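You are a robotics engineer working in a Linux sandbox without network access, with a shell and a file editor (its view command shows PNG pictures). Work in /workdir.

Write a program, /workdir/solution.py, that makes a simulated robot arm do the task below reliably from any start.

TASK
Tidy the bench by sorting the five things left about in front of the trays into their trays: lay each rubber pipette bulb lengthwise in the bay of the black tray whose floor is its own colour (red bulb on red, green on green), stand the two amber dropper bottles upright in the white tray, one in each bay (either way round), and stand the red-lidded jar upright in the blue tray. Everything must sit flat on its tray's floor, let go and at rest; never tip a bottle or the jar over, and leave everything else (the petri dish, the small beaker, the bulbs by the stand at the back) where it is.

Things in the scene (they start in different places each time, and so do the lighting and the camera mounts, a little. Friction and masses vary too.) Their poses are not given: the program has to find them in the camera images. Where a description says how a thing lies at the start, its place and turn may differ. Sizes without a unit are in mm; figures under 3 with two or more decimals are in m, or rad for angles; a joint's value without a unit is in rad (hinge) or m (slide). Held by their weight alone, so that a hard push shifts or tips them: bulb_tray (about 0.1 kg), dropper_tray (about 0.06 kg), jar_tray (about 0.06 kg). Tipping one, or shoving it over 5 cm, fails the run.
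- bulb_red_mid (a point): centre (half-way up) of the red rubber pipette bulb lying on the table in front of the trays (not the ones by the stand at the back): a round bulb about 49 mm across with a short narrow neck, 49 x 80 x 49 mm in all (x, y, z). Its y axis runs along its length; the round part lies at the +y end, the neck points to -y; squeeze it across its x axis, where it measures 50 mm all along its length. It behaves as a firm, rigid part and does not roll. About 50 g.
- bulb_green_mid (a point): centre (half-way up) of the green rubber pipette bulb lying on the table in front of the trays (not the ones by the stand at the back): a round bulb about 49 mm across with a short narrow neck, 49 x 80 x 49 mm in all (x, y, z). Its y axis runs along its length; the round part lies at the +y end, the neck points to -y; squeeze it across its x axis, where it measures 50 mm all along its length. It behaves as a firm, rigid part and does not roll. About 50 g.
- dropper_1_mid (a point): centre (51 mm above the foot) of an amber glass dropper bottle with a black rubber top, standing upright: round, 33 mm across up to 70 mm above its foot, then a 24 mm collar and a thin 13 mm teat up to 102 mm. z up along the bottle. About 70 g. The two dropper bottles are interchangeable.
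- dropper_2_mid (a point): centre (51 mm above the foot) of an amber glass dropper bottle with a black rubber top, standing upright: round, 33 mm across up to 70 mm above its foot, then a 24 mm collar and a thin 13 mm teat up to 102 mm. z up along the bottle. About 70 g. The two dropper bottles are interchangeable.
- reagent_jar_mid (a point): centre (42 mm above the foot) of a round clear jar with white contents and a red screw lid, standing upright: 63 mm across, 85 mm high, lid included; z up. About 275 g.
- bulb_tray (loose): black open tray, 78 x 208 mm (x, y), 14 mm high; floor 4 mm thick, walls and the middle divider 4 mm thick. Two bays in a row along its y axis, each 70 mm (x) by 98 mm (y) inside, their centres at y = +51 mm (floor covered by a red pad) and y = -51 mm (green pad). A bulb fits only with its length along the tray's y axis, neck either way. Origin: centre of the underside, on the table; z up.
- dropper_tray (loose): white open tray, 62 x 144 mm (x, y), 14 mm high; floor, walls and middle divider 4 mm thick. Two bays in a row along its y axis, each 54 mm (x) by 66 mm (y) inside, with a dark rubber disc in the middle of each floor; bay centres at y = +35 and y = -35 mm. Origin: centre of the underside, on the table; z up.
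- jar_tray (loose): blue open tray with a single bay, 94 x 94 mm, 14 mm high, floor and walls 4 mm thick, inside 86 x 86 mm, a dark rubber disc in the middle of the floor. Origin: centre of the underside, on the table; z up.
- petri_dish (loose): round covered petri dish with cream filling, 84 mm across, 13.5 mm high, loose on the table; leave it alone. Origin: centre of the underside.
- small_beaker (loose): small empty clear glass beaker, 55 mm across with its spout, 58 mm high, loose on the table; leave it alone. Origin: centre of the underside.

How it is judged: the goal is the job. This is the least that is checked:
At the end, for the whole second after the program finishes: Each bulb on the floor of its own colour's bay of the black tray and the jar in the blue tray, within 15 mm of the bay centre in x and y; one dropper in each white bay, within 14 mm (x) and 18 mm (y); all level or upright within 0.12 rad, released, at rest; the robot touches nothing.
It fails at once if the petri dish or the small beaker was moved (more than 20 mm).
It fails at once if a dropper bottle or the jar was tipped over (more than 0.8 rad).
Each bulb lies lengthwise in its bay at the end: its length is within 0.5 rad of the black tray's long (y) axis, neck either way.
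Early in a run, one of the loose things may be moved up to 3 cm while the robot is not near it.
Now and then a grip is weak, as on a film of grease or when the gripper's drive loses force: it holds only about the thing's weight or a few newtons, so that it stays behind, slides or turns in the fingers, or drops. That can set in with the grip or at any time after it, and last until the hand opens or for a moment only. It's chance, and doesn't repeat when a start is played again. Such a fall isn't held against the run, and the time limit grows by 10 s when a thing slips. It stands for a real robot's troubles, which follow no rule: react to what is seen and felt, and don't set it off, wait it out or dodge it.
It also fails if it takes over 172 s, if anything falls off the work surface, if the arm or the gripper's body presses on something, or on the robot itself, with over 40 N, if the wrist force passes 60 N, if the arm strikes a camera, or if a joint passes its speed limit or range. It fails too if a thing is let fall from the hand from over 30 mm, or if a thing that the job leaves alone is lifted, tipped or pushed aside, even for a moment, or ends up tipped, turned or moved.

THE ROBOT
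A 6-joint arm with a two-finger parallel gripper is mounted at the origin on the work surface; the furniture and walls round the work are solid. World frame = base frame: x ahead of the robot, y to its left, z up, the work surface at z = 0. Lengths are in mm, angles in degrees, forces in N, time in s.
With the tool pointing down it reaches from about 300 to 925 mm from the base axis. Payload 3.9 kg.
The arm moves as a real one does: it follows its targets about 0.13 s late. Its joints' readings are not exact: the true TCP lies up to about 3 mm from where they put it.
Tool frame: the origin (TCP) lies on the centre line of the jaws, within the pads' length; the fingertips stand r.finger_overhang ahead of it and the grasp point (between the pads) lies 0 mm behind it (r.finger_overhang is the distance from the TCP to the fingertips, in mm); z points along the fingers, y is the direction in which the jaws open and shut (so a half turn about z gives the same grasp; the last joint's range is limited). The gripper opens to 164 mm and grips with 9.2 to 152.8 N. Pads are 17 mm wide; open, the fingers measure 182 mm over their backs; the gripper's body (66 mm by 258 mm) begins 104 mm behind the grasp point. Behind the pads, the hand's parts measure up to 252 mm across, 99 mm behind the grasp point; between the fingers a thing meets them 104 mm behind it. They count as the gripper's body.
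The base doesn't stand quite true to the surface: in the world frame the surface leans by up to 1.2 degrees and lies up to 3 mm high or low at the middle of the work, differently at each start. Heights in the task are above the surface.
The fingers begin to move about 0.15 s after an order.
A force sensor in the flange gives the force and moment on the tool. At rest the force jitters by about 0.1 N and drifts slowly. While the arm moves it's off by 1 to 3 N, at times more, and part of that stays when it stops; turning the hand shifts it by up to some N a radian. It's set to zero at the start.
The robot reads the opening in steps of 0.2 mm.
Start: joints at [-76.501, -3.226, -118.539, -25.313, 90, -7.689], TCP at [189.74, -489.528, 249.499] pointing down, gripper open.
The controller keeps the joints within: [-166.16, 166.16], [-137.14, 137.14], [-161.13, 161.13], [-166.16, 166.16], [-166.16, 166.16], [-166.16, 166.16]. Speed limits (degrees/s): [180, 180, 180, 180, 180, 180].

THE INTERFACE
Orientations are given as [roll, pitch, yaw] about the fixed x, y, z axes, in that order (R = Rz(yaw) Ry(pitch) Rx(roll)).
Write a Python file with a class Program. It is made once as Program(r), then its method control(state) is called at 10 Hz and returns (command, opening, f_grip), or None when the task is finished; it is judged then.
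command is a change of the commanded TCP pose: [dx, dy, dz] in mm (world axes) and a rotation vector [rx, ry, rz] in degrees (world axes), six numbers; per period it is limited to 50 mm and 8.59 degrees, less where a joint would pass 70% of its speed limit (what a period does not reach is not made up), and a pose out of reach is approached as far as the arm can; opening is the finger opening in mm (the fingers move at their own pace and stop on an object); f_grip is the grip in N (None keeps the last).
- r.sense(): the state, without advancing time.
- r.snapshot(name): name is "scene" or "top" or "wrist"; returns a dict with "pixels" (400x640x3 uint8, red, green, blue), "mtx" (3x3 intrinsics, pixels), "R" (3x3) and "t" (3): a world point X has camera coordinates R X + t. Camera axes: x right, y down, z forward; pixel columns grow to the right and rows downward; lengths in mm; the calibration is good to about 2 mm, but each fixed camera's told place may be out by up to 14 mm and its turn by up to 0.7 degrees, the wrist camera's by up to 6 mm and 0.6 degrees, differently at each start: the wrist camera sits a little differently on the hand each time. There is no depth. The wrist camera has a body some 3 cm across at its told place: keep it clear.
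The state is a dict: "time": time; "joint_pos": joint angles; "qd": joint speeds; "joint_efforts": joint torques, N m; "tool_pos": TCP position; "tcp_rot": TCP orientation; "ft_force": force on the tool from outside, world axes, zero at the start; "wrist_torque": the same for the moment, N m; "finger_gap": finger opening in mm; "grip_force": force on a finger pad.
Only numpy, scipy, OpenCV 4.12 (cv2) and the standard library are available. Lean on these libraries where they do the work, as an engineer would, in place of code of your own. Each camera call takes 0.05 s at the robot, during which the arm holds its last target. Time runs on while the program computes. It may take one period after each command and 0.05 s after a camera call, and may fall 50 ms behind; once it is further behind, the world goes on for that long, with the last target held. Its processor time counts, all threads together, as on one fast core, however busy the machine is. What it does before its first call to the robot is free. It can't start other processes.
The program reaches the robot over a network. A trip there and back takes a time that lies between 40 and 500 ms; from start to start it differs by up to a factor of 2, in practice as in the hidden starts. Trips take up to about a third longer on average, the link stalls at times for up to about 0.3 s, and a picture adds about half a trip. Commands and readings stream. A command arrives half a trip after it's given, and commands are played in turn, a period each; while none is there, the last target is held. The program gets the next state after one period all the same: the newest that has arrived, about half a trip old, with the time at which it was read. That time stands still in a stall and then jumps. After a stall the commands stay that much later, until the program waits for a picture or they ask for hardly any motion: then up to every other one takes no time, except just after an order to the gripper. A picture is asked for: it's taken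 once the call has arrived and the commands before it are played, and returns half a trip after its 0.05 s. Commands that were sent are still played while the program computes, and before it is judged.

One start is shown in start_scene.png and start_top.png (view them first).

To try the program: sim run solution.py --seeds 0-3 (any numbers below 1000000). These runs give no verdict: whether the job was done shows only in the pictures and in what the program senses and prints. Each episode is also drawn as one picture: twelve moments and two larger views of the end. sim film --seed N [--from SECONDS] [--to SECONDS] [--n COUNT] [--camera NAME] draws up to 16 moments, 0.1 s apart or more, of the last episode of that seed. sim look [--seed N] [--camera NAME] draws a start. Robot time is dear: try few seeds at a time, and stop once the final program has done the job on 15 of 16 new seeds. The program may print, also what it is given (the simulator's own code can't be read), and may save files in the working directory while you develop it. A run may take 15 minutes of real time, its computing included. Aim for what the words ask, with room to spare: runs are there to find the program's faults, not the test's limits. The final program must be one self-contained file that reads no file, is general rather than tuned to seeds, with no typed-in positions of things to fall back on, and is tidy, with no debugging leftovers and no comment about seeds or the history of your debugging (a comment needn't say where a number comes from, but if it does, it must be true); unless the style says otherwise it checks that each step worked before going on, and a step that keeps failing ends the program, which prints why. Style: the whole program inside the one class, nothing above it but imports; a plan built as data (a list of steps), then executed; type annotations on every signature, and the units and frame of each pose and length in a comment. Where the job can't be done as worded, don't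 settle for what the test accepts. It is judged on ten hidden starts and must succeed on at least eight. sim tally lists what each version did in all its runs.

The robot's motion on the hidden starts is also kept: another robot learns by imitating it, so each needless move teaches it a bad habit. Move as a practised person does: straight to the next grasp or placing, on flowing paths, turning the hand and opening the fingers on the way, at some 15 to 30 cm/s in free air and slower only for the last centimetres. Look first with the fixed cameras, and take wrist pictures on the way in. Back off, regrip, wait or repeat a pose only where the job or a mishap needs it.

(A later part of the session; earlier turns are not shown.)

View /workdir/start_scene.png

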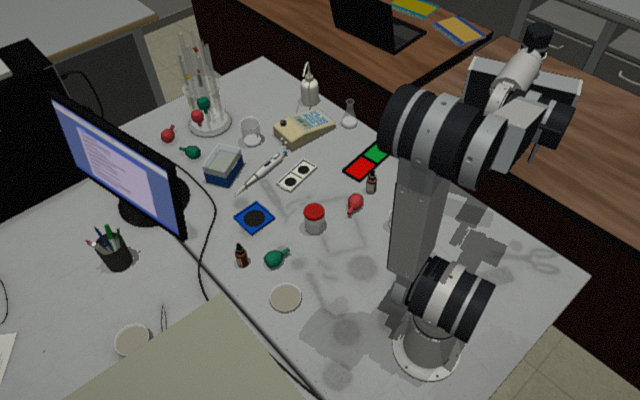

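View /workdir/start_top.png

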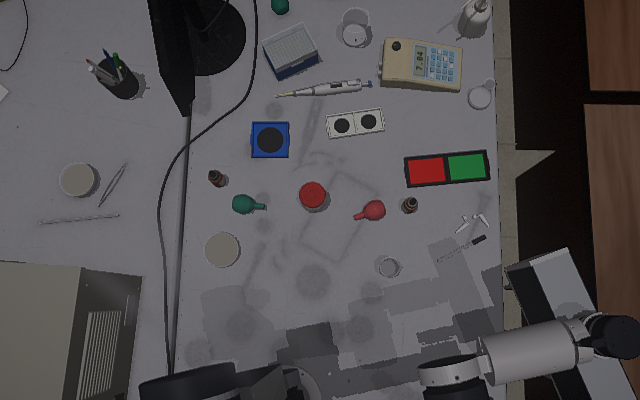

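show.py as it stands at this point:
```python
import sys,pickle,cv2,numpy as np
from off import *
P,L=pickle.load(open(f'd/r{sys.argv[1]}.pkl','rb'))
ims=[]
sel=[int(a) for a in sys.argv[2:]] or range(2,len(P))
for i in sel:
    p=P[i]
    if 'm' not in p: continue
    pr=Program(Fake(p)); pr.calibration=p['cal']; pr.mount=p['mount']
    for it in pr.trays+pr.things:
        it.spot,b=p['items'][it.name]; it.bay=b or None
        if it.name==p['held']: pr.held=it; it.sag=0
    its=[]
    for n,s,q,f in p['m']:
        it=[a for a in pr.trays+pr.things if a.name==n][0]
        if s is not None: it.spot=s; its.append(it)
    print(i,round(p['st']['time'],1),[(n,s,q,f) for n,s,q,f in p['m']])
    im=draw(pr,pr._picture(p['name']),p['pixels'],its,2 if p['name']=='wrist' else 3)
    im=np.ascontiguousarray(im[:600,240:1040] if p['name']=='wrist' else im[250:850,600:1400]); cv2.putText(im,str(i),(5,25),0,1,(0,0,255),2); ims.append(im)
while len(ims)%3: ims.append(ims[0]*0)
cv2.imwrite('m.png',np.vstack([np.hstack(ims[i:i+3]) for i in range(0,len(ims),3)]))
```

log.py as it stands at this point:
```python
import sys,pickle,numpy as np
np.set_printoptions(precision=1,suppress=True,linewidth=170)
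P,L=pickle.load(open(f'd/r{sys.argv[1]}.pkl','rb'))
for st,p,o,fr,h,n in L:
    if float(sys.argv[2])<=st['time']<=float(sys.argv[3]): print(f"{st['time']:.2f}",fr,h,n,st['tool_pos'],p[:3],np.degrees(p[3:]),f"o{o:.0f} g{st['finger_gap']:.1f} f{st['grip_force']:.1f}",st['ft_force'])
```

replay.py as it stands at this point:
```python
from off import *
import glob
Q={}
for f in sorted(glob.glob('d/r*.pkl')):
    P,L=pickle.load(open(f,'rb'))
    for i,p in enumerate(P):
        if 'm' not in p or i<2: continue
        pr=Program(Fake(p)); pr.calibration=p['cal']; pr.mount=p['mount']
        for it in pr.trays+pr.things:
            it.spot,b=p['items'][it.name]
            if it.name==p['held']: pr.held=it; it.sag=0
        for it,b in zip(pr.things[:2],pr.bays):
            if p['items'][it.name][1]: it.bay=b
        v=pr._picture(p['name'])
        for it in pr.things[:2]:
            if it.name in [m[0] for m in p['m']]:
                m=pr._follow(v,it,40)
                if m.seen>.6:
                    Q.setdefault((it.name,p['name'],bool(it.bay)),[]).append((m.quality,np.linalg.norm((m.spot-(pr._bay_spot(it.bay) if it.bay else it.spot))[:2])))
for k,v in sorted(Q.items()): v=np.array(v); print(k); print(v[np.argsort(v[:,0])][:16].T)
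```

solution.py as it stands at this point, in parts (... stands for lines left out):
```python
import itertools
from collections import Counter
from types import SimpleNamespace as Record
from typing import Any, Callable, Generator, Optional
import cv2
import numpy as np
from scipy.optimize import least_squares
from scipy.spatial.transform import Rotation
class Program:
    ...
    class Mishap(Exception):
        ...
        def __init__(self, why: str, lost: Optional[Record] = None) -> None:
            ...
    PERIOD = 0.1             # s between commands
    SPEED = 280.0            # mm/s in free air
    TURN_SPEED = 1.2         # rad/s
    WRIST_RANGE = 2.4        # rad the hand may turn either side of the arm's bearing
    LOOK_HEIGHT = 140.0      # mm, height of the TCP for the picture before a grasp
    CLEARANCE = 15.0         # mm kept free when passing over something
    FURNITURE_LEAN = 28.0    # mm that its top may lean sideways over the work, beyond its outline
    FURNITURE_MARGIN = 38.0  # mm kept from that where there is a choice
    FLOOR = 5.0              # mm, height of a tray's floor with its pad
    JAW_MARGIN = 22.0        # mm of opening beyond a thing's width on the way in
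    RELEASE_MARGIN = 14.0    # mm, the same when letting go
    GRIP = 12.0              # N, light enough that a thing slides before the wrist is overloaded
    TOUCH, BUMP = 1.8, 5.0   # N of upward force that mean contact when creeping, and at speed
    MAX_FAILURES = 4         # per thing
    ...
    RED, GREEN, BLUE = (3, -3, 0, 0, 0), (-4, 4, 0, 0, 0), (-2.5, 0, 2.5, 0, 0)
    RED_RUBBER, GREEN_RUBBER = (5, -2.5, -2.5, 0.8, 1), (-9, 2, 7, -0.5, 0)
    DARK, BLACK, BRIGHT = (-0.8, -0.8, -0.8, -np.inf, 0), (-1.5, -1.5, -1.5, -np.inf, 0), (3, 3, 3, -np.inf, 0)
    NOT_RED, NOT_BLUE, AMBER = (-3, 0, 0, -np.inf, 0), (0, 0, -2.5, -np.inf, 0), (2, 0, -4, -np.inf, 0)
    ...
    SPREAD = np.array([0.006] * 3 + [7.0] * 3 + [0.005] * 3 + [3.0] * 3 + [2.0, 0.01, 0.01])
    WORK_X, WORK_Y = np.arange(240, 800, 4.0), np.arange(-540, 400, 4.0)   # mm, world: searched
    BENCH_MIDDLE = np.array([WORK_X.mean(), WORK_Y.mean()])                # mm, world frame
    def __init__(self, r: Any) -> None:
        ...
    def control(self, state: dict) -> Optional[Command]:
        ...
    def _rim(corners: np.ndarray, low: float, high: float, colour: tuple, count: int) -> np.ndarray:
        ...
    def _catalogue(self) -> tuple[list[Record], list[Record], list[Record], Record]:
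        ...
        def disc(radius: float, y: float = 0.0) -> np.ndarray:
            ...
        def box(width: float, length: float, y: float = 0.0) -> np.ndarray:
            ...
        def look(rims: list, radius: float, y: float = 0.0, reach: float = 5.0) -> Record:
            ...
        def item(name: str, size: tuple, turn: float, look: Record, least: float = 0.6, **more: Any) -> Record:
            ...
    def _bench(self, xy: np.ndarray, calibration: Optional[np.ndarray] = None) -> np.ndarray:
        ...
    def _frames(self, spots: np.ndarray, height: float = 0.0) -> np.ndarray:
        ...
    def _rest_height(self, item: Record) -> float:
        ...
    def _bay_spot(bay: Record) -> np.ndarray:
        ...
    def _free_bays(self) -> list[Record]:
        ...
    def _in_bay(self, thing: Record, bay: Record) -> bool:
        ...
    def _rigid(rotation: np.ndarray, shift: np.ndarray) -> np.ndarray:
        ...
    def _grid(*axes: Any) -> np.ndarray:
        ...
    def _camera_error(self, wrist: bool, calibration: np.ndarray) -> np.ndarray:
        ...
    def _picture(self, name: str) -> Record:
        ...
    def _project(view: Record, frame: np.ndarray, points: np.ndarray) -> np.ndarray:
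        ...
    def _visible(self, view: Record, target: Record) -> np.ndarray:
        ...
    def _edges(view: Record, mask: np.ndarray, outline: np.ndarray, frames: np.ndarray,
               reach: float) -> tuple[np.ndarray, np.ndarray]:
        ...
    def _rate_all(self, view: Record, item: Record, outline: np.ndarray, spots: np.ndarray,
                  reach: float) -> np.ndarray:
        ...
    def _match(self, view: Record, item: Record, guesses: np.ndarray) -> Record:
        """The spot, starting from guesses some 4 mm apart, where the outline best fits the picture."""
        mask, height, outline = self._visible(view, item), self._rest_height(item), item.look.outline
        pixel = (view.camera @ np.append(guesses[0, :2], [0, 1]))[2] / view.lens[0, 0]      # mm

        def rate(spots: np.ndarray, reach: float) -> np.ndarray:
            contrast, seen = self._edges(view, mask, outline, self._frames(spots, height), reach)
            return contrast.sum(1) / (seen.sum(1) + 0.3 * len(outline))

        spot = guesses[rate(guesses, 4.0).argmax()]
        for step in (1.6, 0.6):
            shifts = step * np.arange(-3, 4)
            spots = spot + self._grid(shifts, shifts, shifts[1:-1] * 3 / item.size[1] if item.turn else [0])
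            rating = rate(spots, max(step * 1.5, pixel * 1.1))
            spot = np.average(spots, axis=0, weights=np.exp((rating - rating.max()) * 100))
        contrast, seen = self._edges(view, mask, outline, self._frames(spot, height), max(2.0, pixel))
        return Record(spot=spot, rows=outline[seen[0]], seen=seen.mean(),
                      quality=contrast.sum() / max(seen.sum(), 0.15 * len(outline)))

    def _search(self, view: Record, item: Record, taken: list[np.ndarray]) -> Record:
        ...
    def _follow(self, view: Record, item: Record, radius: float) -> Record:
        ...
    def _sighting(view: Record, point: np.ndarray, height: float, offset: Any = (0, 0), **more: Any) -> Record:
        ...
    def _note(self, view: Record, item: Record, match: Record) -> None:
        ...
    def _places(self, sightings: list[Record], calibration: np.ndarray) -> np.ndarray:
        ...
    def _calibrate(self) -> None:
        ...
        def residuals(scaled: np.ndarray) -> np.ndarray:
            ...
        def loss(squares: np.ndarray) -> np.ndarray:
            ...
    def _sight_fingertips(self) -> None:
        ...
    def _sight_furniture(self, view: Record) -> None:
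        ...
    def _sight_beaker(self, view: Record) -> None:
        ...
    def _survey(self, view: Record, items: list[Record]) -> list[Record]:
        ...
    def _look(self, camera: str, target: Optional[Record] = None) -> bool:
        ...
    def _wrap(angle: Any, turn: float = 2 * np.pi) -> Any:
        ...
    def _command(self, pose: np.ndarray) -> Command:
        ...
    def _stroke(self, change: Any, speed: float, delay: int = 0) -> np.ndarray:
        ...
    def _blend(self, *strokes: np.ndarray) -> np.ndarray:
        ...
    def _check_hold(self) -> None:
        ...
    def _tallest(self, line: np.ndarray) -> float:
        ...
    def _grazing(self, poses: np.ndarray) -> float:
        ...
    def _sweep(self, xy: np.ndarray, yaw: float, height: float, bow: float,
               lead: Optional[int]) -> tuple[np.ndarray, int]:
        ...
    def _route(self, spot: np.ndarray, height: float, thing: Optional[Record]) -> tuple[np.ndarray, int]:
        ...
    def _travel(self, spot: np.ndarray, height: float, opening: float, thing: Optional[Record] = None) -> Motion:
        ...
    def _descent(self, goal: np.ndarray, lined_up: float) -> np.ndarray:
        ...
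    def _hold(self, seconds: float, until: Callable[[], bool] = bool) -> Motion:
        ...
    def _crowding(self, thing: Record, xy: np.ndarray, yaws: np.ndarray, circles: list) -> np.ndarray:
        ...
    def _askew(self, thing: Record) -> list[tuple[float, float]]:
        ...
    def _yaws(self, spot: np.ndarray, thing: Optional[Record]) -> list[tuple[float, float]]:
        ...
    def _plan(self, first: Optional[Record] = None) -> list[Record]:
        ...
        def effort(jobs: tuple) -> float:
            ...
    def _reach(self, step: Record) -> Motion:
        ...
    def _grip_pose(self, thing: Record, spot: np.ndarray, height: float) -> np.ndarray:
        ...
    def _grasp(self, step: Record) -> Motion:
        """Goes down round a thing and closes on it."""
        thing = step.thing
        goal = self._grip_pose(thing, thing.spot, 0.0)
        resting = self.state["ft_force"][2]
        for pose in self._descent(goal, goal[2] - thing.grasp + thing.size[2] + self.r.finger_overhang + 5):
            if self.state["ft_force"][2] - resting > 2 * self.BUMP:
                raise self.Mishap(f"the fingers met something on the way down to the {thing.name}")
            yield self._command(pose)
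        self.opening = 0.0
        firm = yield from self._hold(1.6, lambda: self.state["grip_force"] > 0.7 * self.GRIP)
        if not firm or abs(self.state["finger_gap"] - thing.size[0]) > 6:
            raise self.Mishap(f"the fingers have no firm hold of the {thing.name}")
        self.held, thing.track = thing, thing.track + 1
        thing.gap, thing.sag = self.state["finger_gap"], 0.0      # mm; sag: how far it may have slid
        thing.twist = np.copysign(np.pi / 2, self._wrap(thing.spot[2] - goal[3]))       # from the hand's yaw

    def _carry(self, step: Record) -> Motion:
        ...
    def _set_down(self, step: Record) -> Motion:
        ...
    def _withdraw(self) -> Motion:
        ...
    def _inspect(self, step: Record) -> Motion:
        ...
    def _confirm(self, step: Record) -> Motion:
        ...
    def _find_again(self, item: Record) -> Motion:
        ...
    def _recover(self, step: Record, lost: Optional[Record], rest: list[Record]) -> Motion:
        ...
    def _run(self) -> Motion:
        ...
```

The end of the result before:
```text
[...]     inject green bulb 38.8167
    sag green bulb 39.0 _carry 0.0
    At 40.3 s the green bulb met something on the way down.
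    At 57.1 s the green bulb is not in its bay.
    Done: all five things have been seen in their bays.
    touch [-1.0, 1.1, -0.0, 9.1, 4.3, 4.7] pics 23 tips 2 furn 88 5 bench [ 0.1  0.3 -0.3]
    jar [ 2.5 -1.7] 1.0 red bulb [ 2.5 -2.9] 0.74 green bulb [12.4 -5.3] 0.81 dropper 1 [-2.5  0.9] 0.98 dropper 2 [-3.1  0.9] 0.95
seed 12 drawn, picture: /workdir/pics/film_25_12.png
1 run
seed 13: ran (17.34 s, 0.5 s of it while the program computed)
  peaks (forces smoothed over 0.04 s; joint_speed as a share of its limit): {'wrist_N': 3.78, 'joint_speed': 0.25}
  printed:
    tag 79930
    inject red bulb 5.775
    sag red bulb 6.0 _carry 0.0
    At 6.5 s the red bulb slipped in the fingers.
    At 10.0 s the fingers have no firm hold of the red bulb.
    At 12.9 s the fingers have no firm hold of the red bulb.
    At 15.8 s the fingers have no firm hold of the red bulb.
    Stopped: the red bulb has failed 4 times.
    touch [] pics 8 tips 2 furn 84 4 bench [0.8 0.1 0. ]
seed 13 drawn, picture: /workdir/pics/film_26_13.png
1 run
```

```bash
cd /workdir; python3 show.py 79930 3 4 5; cp m.png m2.png; python3 log.py 79930 9.3 10.3; python3 log.py 92803 38.5 43.5; python3 show.py 92803 14 15 16 17 18 19 20 21 22
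```

View /workdir/m2.png

View /workdir/m.png

```text
3 6.5 [('black tray', array([ 663.6 , -131.02,    0.34]), 0.98, 0.56), ('jar', array([ 511.16, -116.74,    0.  ]), 0.98, 0.62)]
4 7.4 [('red bulb', array([ 585.01, -140.91,    6.08]), 0.98, 1.0)]
5 8.5 [('black tray', array([ 663.11, -131.79,    0.34]), 0.97, 0.72), ('red bulb', array([ 587.24, -139.09,   -0.2 ]), 0.97, 1.0), ('jar', array([ 511.66, -117.43,    0.  ]), 0.96, 0.53)]
9.33 _grasp None 6 [ 587.3 -140.6   69.4] [ 587.2 -139.2   31.7] [-101.6] o72 g72.0 f0.0 [ 0.9  2.  -0.4]
9.43 _grasp None 6 [ 587.2 -140.5   53.7] [ 587.2 -139.2   30.4] [-101.6] o72 g72.0 f0.0 [ 0.8  1.7 -0.6]
9.52 _grasp None 6 [ 587.1 -140.5   44.1] [ 587.2 -139.2   30.4] [-101.6] o0 g72.0 f0.4 [2.1 1.3 0.5]
9.63 _grasp None 6 [ 587.3 -140.3   36.3] [ 587.2 -139.2   30.4] [-101.6] o0 g72.0 f0.5 [2.2 2.  1.1]
9.72 _grasp None 6 [ 587.4 -140.1   33.5] [ 587.2 -139.2   30.4] [-101.6] o0 g72.0 f0.1 [2.2 1.7 0.9]
9.84 _grasp None 6 [ 587.5 -139.9   31.6] [ 587.2 -139.2   30.4] [-101.6] o0 g72.0 f0.5 [2.5 1.5 1.5]
9.93 _grasp None 6 [ 587.3 -139.7   31.1] [ 587.2 -139.2   30.4] [-101.6] o0 g67.1 f0.0 [1.6 1.8 0.7]
10.04 _recover None 6 [ 587.3 -139.6   31. ] [ 587.2 -139.2   30.4] [-101.6] o0 g61.2 f10.8 [1.  1.6 1.3]
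10.13 _recover None 6 [ 587.3 -139.6   31. ] [ 587.2 -139.2   30.4] [-101.6] o0 g61.2 f10.8 [1.  1.8 1.5]
10.23 _reach None 6 [ 587.3 -139.6   31. ] [ 587.2 -139.2   35. ] [-101.6] o72 g61.2 f10.8 [1.1 1.9 2. ]
38.52 _carry green bulb 13 [519.   71.2 103.8] [595.9 -13.2 104.2] [-80.4] o0 g49.3 f11.9 [-1.7  1.5  0.3]
38.62 _carry green bulb 13 [536.5  52.4 104.1] [614.6 -33.6 104.2] [-79.] o0 g49.3 f11.9 [-1.5  2.1  0.4]
38.73 _carry green bulb 13 [555.   32.3 104.3] [633.4 -54.1 104.2] [-77.5] o0 g49.3 f11.9 [-1.1  1.1 -0.2]
38.82 _carry green bulb 13 [572.2  13.6 104.2] [649.  -71.1 104.2] [-76.3] o0 g49.3 f11.9 [-0.9  0.  -1.1]
38.92 _carry green bulb 13 [592.5  -8.5 104.2] [658.4 -81.3 104.2] [-75.6] o0 g49.3 f11.9 [-1.7  0.8 -0.3]
39.02 _carry green bulb 13 [611.4 -28.9 104.2] [661.5 -84.7 104.2] [-75.4] o0 g51.2 f0.0 [-0.7 -0.6  0.2]
39.12 _set_down green bulb 14 [628.2 -47.2 104.2] [661.6 -84.7 101.1] [-75.4] o0 g52.1 f0.0 [-0.7  0.2 -0.3]
39.52 _set_down green bulb 14 [660.7 -83.6 104.1] [661.8 -84.8  91.7] [-75.4] o0 g48.2 f11.9 [-1.1  0.8 -0.3]
39.63 _set_down green bulb 14 [661.2 -84.  104.1] [661.9 -84.8  76.2] [-75.4] o0 g48.2 f11.9 [-0.5  0.6  0.6]
39.73 _set_down green bulb 14 [661.6 -84.4 102.8] [662.  -84.8  60.6] [-75.4] o0 g48.2 f11.9 [-1.4  0.7  0.1]
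39.83 _set_down green bulb 14 [662.7 -84.7  99.5] [662.  -84.8  60.6] [-75.4] o0 g48.2 f12.1 [-1.4  0.3  5.6]
39.92 _set_down green bulb 14 [666.3 -88.5  94.1] [662.  -84.8  60.6] [-75.4] o0 g49.3 f13.7 [-7.2 -7.8 34.3]
40.03 _set_down green bulb 14 [666.7 -88.4  78.8] [662.  -84.8  60.6] [-75.4] o0 g49.7 f12.1 [ 1.3 -6.1 18.7]
40.12 _set_down green bulb 14 [664.2 -86.8  66.9] [662.  -84.8  60.6] [-75.4] o0 g49.0 f12.0 [-5.2 -0.8 22.6]
40.23 _set_down green bulb 14 [664.5 -87.2  64.8] [662.  -84.8  60.6] [-75.4] o0 g49.0 f12.0 [-10.   -2.3  24.6]
40.33 _recover green bulb 14 [665.1 -87.2  64.8] [662.  -84.8  60.6] [-75.4] o0 g49.0 f12.0 [-7.2  0.1 24.3]
40.42 _recover green bulb 14 [665.1 -87.2  64.7] [662.  -84.8  60.6] [-75.4] o0 g49.0 f12.0 [-8.2 -0.  24.6]
40.52 _recover green bulb 14 [665.1 -87.2  64.8] [662.  -84.8  60.6] [-75.4] o0 g49.0 f12.0 [-8.  -0.1 24.7]
40.63 _recover green bulb 14 [665.1 -87.2  64.7] [662.  -84.8  60.6] [-75.4] o0 g49.0 f12.0 [-8.3 -0.1 24.9]
40.73 _recover green bulb 14 [665.1 -87.2  64.7] [662.  -84.8  60.6] [-75.4] o0 g49.0 f12.0 [-8.4 -0.2 24.8]
40.83 _recover green bulb 14 [665.1 -87.1  64.7] [662.  -84.8  60.6] [-75.4] o0 g49.0 f12.0 [-8.5 -0.4 24.5]
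40.92 _recover green bulb 14 [665.1 -87.1  64.7] [662.  -84.8  60.6] [-75.4] o0 g49.0 f12.0 [-8.4 -0.4 24.8]
41.01 _recover green bulb 14 [665.2 -87.2  64.8] [662.  -84.8  60.6] [-75.4] o0 g49.0 f12.0 [-8.3 -0.5 24.6]
41.13 _carry green bulb 14 [665.1 -87.1  64.7] [662.  -84.8  64.2] [-75.4] o0 g49.0 f12.0 [-8.3 -0.5 24.7]
41.23 _carry green bulb 14 [665.1 -87.1  64.7] [662.  -84.8  75.1] [-75.4] o0 g49.0 f12.0 [-8.4 -0.5 24.6]
41.33 _carry green bulb 14 [665.1 -87.2  64.7] [662.  -84.8  89.6] [-75.4] o0 g49.0 f12.0 [-8.2 -0.2 25. ]
41.43 _carry green bulb 14 [664.7 -86.8  64.8] [662.1 -84.8 100.5] [-75.4] o0 g49.0 f12.0 [ 2.  -0.8  7.3]
41.53 _carry green bulb 14 [661.2 -85.8  66.7] [662.1 -84.9 104.2] [-75.4] o0 g49.0 f12.0 [-1.5 -0.1 -3.5]
41.62 _carry green bulb 14 [660.8 -85.6  76.1] [662.1 -84.9 104.2] [-75.4] o0 g49.0 f12.0 [-0.7  0.8 -1. ]
41.73 _set_down green bulb 15 [661.6 -85.8  89.4] [662.2 -84.8 101. ] [-75.5] o0 g49.0 f12.0 [-0.5 -0.   0.3]
42.10 _set_down green bulb 15 [661.8 -85.1 103.8] [662.3 -84.7  91.7] [-75.7] o0 g49.0 f12.0 [-0.6  0.4 -0.9]
42.21 _set_down green bulb 15 [661.9 -85.1 103.9] [662.4 -84.6  76.2] [-75.9] o0 g49.0 f12.0 [-1.   0.3 -0.8]
42.31 _set_down green bulb 15 [663.  -85.3 103.2] [662.4 -84.5  60.6] [-76.] o0 g49.0 f12.0 [-0.4  0.4  1.1]
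42.41 _set_down green bulb 15 [663.5 -85.2  96.8] [662.4 -84.5  49.9] [-76.] o0 g49.0 f12.0 [-1.2  0.4  2.3]
42.50 _set_down green bulb 15 [663.3 -85.1  85. ] [662.4 -84.5  44.1] [-76.] o0 g49.0 f12.0 [-1.  -0.2  0.5]
42.61 _set_down green bulb 15 [662.9 -84.9  68.7] [662.4 -84.5  41.5] [-76.] o0 g49.0 f12.0 [-0.5  0.9 -0.7]
42.71 _set_down green bulb 15 [665.1 -85.4  59.1] [662.4 -84.5  41.5] [-76.] o0 g49.0 f12.0 [-7.  -1.3 25.4]
42.81 _set_down green bulb 15 [665.7 -85.9  52.4] [662.4 -84.5  41.5] [-76.] o0 g49.0 f12.0 [-7.4 -2.1 24.7]
42.91 _set_down green bulb 15 [665.8 -85.9  48. ] [662.4 -84.5  41.5] [-76.] o0 g49.0 f12.0 [-5.9 -2.3 24.4]
43.01 _set_down green bulb 15 [665.8 -85.9  46.2] [662.4 -84.5  41.5] [-76.] o0 g49.0 f12.0 [-7.  -2.2 24.7]
43.09 _set_down green bulb 15 [665.8 -85.9  45.8] [662.4 -84.5  41.5] [-76.] o0 g49.0 f12.0 [-7.7 -2.1 25.2]
43.19 _set_down None 15 [665.8 -85.9  45.8] [662.4 -84.5  45.3] [-76.] o64 g49.0 f12.0 [-9.  -1.6 27.3]
43.31 _set_down None 15 [665.8 -85.9  45.7] [662.4 -84.5  45.3] [-76.] o64 g49.0 f12.0 [-9.  -1.6 27.1]
43.40 _set_down None 15 [665.8 -85.9  45.8] [662.4 -84.5  45.3] [-76.] o64 g49.0 f12.0 [-9.3 -1.6 27.2]
14 42.0 [('black tray', array([650.17, -35.16,   0.25]), 0.99, 0.17), ('blue tray', array([ 606.94, -232.67,    0.18]), 0.86, 0.25)]
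15 45.9 [('dropper 1', array([422.67, 229.52,   0.  ]), 0.97, 0.92)]
16 50.9 [('white tray', array([ 575.46, -413.03,    0.1 ]), 1.0, 0.4), ('dropper 2', array([ 575.75, -379.62,   -1.78]), 0.62, 0.09)]
17 54.8 [('black tray', array([649.51, -37.02,   0.25]), 0.97, 0.45), ('white tray', array([ 571.99, -414.76,    0.09]), 0.82, 0.21), ('blue tray', array([ 609.03, -233.26,    0.2 ]), 0.99, 0.39), ('red bulb', array([640.74,  11.71,   0.26]), 0.98, 1.0), ('green bulb', array([660.69, -48.94,  -3.07]), 0.88, 0.75), ('dropper 1', array([ 576.51, -447.09,    0.91]), 0.98, 1.0), ('dropper 2', array([ 568.8 , -377.34,   -1.78]), 0.95, 1.0), ('jar', array([ 609.79, -234.72,    0.83]), 1.0, 1.0)]
19 57.1 [('black tray', array([649.39, -35.69,   0.26]), 0.98, 0.47), ('green bulb', array([656.27, -46.63,  -2.99]), 0.82, 0.62)]
20 57.9 [('black tray', array([649.24, -35.57,   0.26]), 0.93, 0.6), ('green bulb', array([659.75, -45.54,  -3.2 ]), 0.88, 0.62)]
21 60.6 [('black tray', array([651.1 , -35.06,   0.23]), 0.98, 0.19)]
22 64.0 [('black tray', array([650.09, -36.28,   0.25]), 0.73, 0.47), ('white tray', array([ 560.54, -433.95,    0.09]), 0.28, 0.56), ('blue tray', array([ 608.26, -233.01,    0.2 ]), 0.99, 0.36), ('red bulb', array([641.78,  11.64,   0.18]), 0.74, 1.0), ('green bulb', array([675.33, -89.97,  -3.13]), 0.81, 1.0), ('dropper 1', array([ 576.5 , -447.02,    0.91]), 0.98, 1.0), ('dropper 2', array([ 568.8 , -377.29,   -1.78]), 0.95, 1.0), ('jar', array([ 609.73, -234.69,    0.83]), 1.0, 1.0)]
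```

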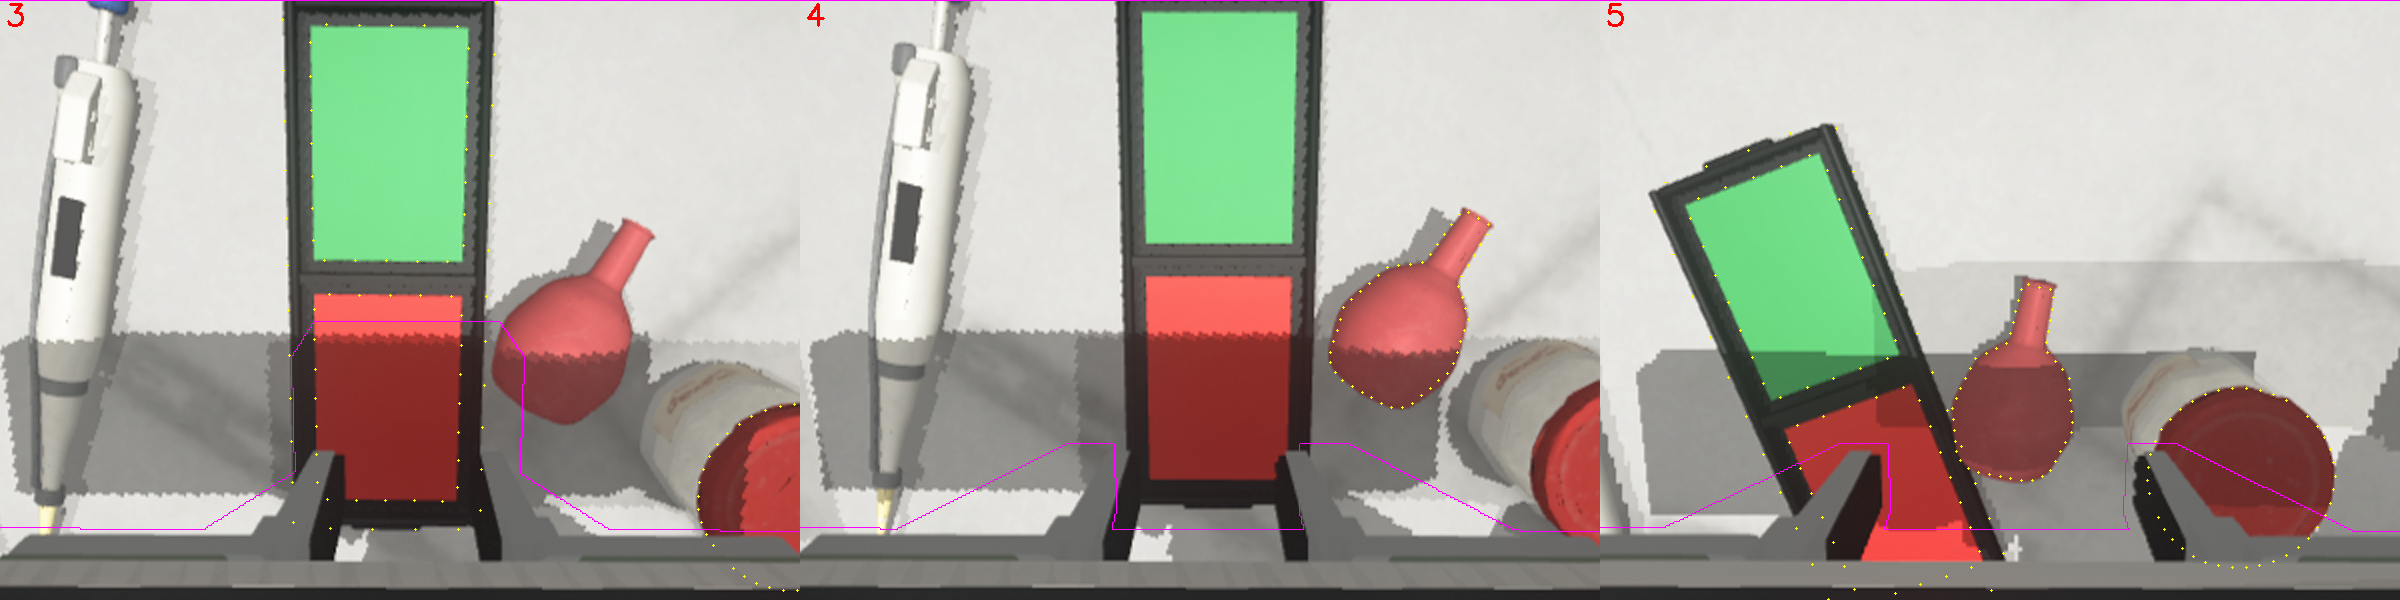

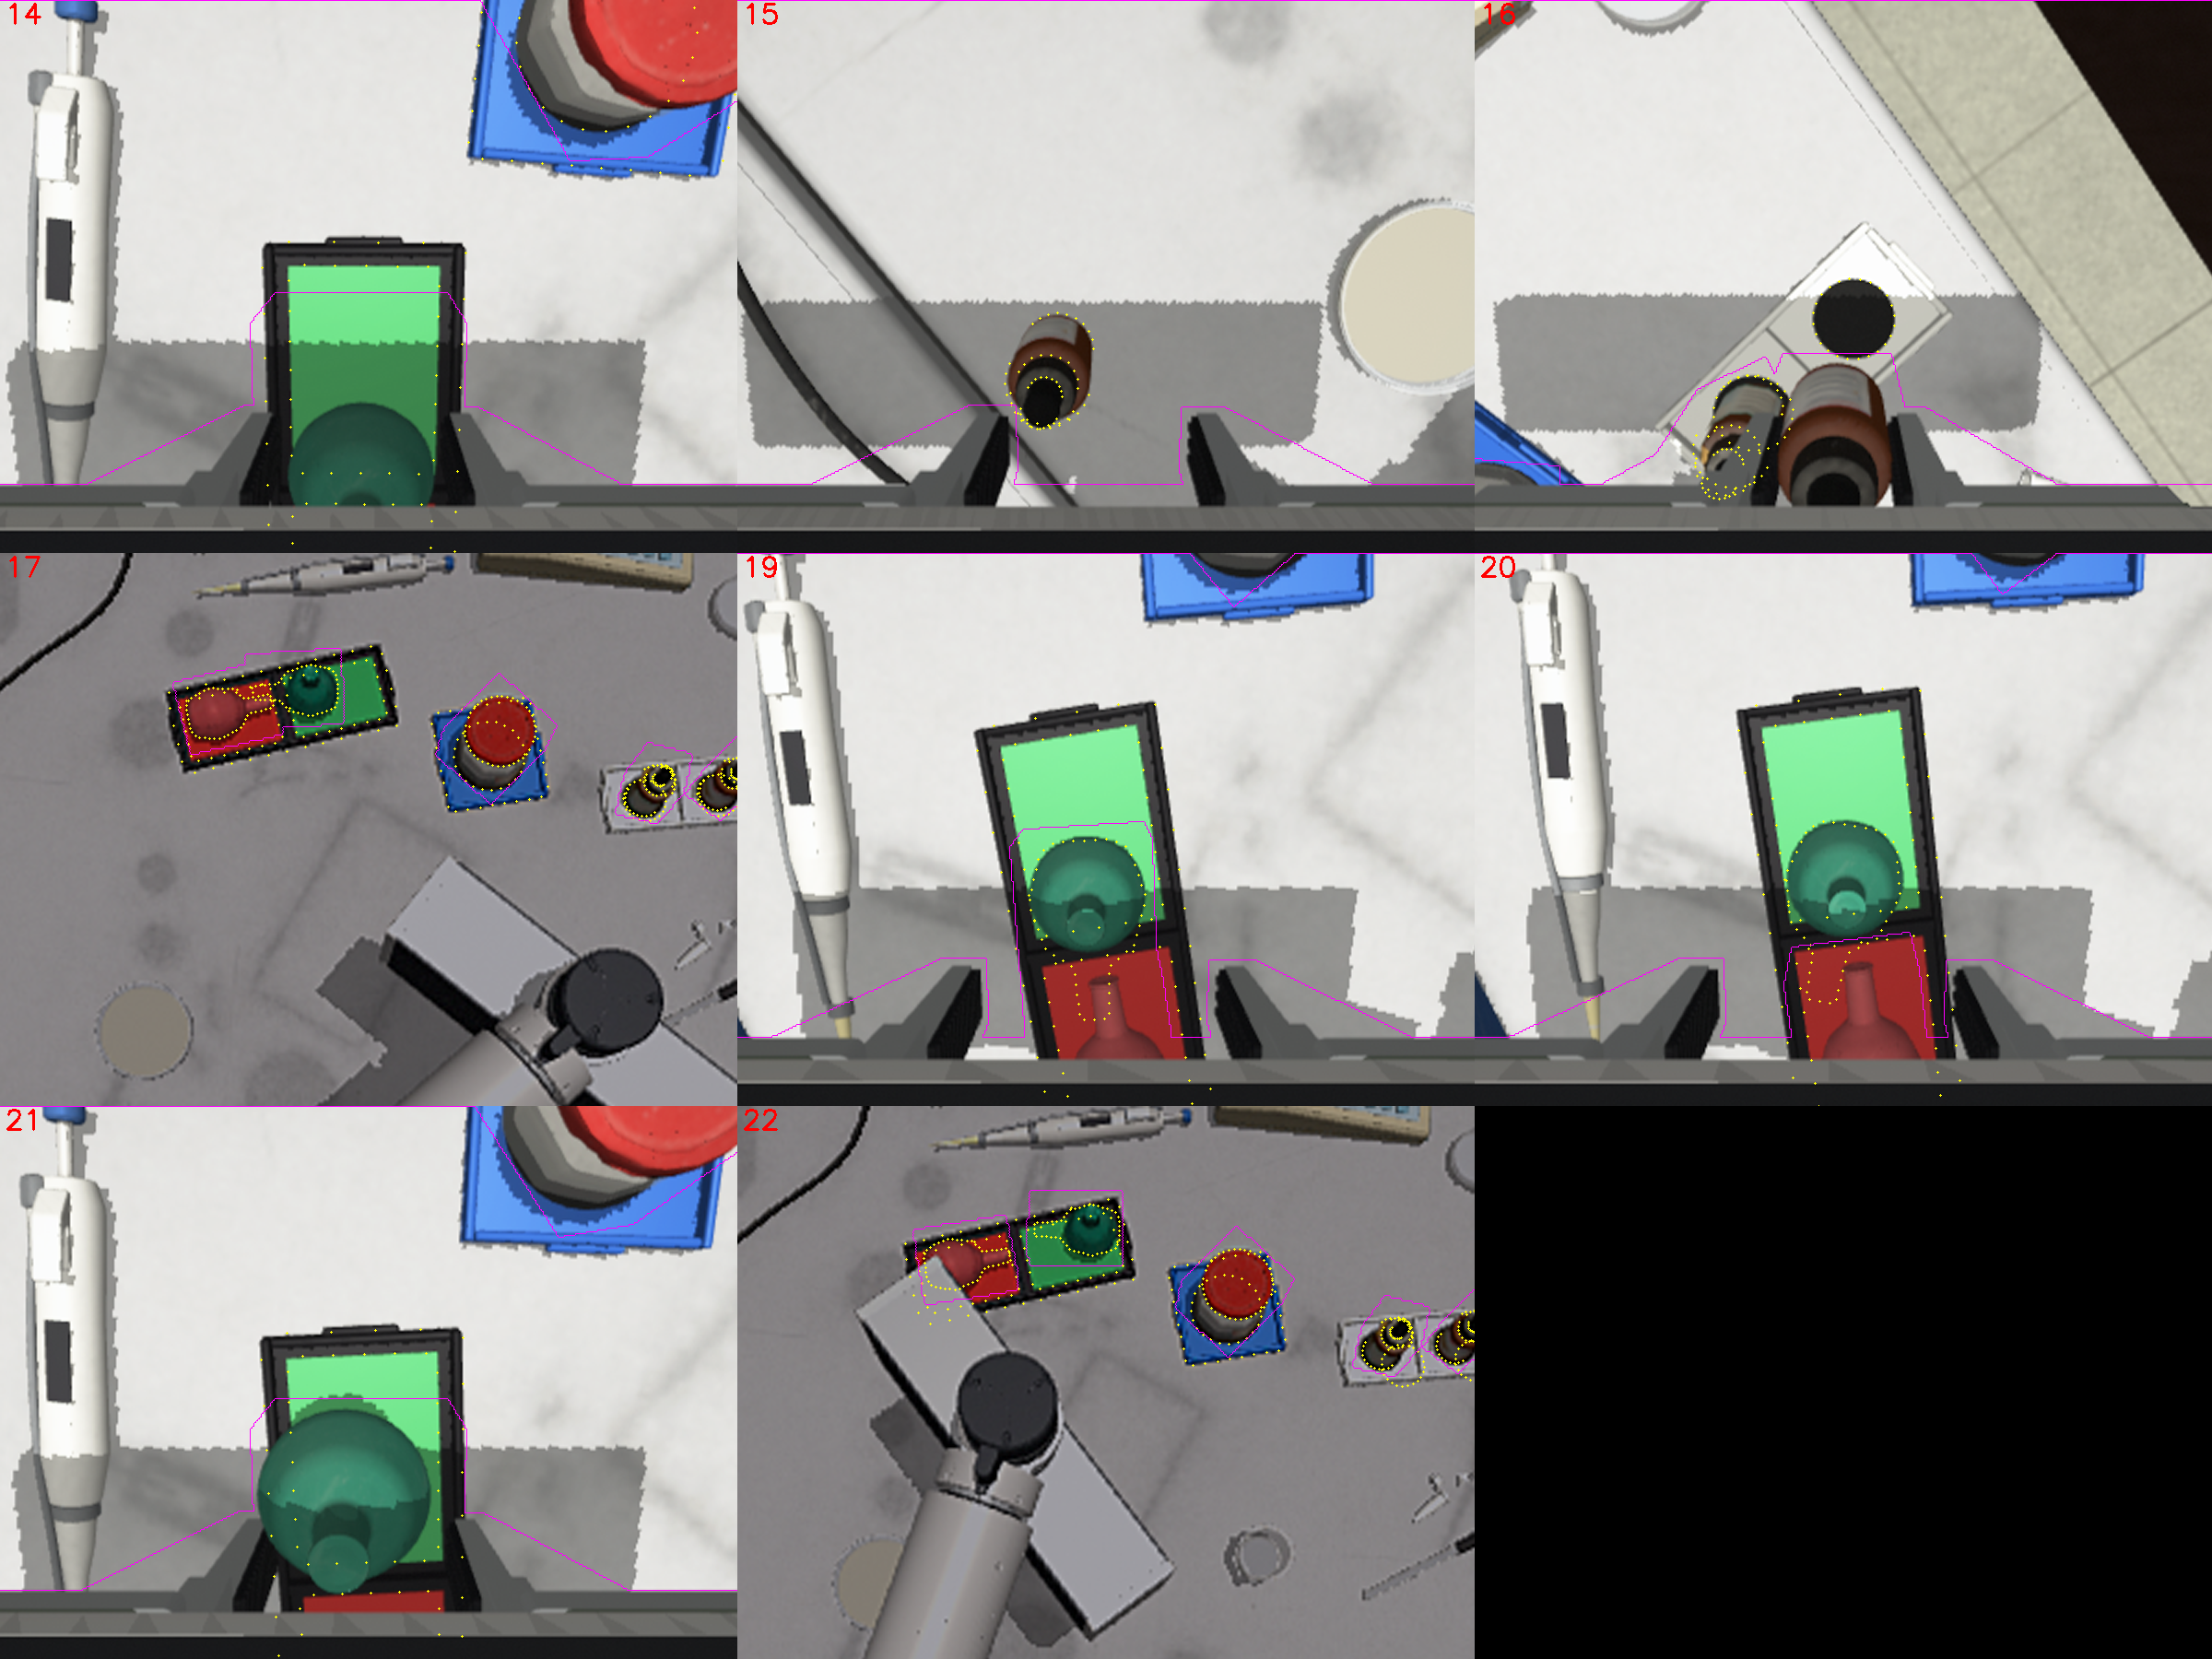

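```bash
cd /workdir; python3 - <<'E'
s=open('solution.py').read()
def rep(a,b):
    global s
    assert a in s,a
    s=s.replace(a,b)
rep('''abs(self.state["finger_gap"] - thing.size[0]) > 6:''','''not -6 < self.state["finger_gap"] - thing.size[0] < 18:    # wide if it leans''')
rep('''thing.gap, thing.sag = self.state["finger_gap"], 0.0      # mm; sag: how far it may have slid''','''thing.gap, thing.sag = thing.size[0], 0.0                 # mm; sag: how far it may have slid''')
rep('''        return Record(spot=spot, rows=outline[seen[0]], seen=seen.mean(),
''','''        neck = contrast[0, outline[:, 1] < -18]                                 # none on a bulb on end
        return Record(spot=spot, rows=outline[seen[0]], seen=seen.mean(), flat=not item.turn or neck.mean(),
''')
open('solution.py','w').write(s)
s=open('replay.py').read()
s=s.replace("(m.quality,np.linalg.norm","(m.flat,m.quality,int(f[3:-4]),i,np.linalg.norm").replace("[:16]","[:12]")
open('replay.py','w').write(s)
E
python3 replay.py | grep -A5 True
```

```text
('green bulb', 'top', True)
[[    0.02     0.41     0.5      0.66     0.79     0.87     0.9      0.93     0.93     0.96     0.96     0.98]
 [    0.89     0.63     0.81     0.83     0.94     0.93     0.97     0.98     0.98     0.99     0.96     0.99]
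 [92803.   34849.   92803.   16779.   49908.   90779.   53762.    7477.   94926.   57299.   53509.   39389.  ]
 [   17.      12.      22.      12.      14.      12.      12.      14.      12.      12.      12.      12.  ]
 [   35.56     5.53    13.42     4.66     2.92     5.78     4.06     0.61     3.       1.57     4.18     4.14]]
--
('green bulb', 'wrist', True)
[[    0.       0.57     0.6      0.63     0.76     0.77     0.81     0.82     0.87     0.89     0.94     0.94]
 [    0.82     0.67     0.98     0.92     0.88     0.88     0.9      0.89     0.59     0.74     0.93     0.95]
 [92803.   53509.   90779.   16779.   53762.   90779.   53509.   34849.   41595.   57299.   16779.   49908.  ]
 [   19.       7.       5.      11.      10.       9.       5.      11.      11.      10.      14.       9.  ]
 [   38.5      5.61     3.54     2.48     5.77     5.31     1.59     3.96     1.9      1.86     2.8      3.44]]
('red bulb', 'top', True)
[[    0.08     0.88     0.9      0.98     0.99     0.99     0.99     1.       1.       1.       1.       1.  ]
 [    0.98     0.92     0.95     0.73     0.99     0.98     0.99     0.98     0.98     0.98     0.98     0.98]
 [92803.   34849.    7477.   92803.   39389.   53762.   41595.   90779.   57299.   49908.   94926.   53509.  ]
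 [   17.      12.      14.      22.      12.      12.      12.      12.      12.      14.      12.      12.  ]
 [    2.85     4.05     3.08     3.76     3.35     3.25     1.07     3.47     2.25     2.96     2.91     3.27]]
--
('red bulb', 'wrist', True)
[[    0.54     0.74     0.75     0.75     0.77     0.78     0.79     0.8      0.83     0.83     0.86     0.87]
 [    0.64     0.77     0.83     0.76     0.82     0.84     0.88     0.77     0.92     0.8      0.84     0.93]
 [49908.   53509.   41595.   57299.   49908.   39389.   57299.   49908.   90779.   41595.   57299.   16779.  ]
 [    5.       9.       8.       9.       7.       8.       6.       6.       7.       9.      10.      14.  ]
 [    2.74     0.84     2.23     2.08     0.89     2.05     1.57     1.64     0.62     2.61     1.95     2.6 ]]
```

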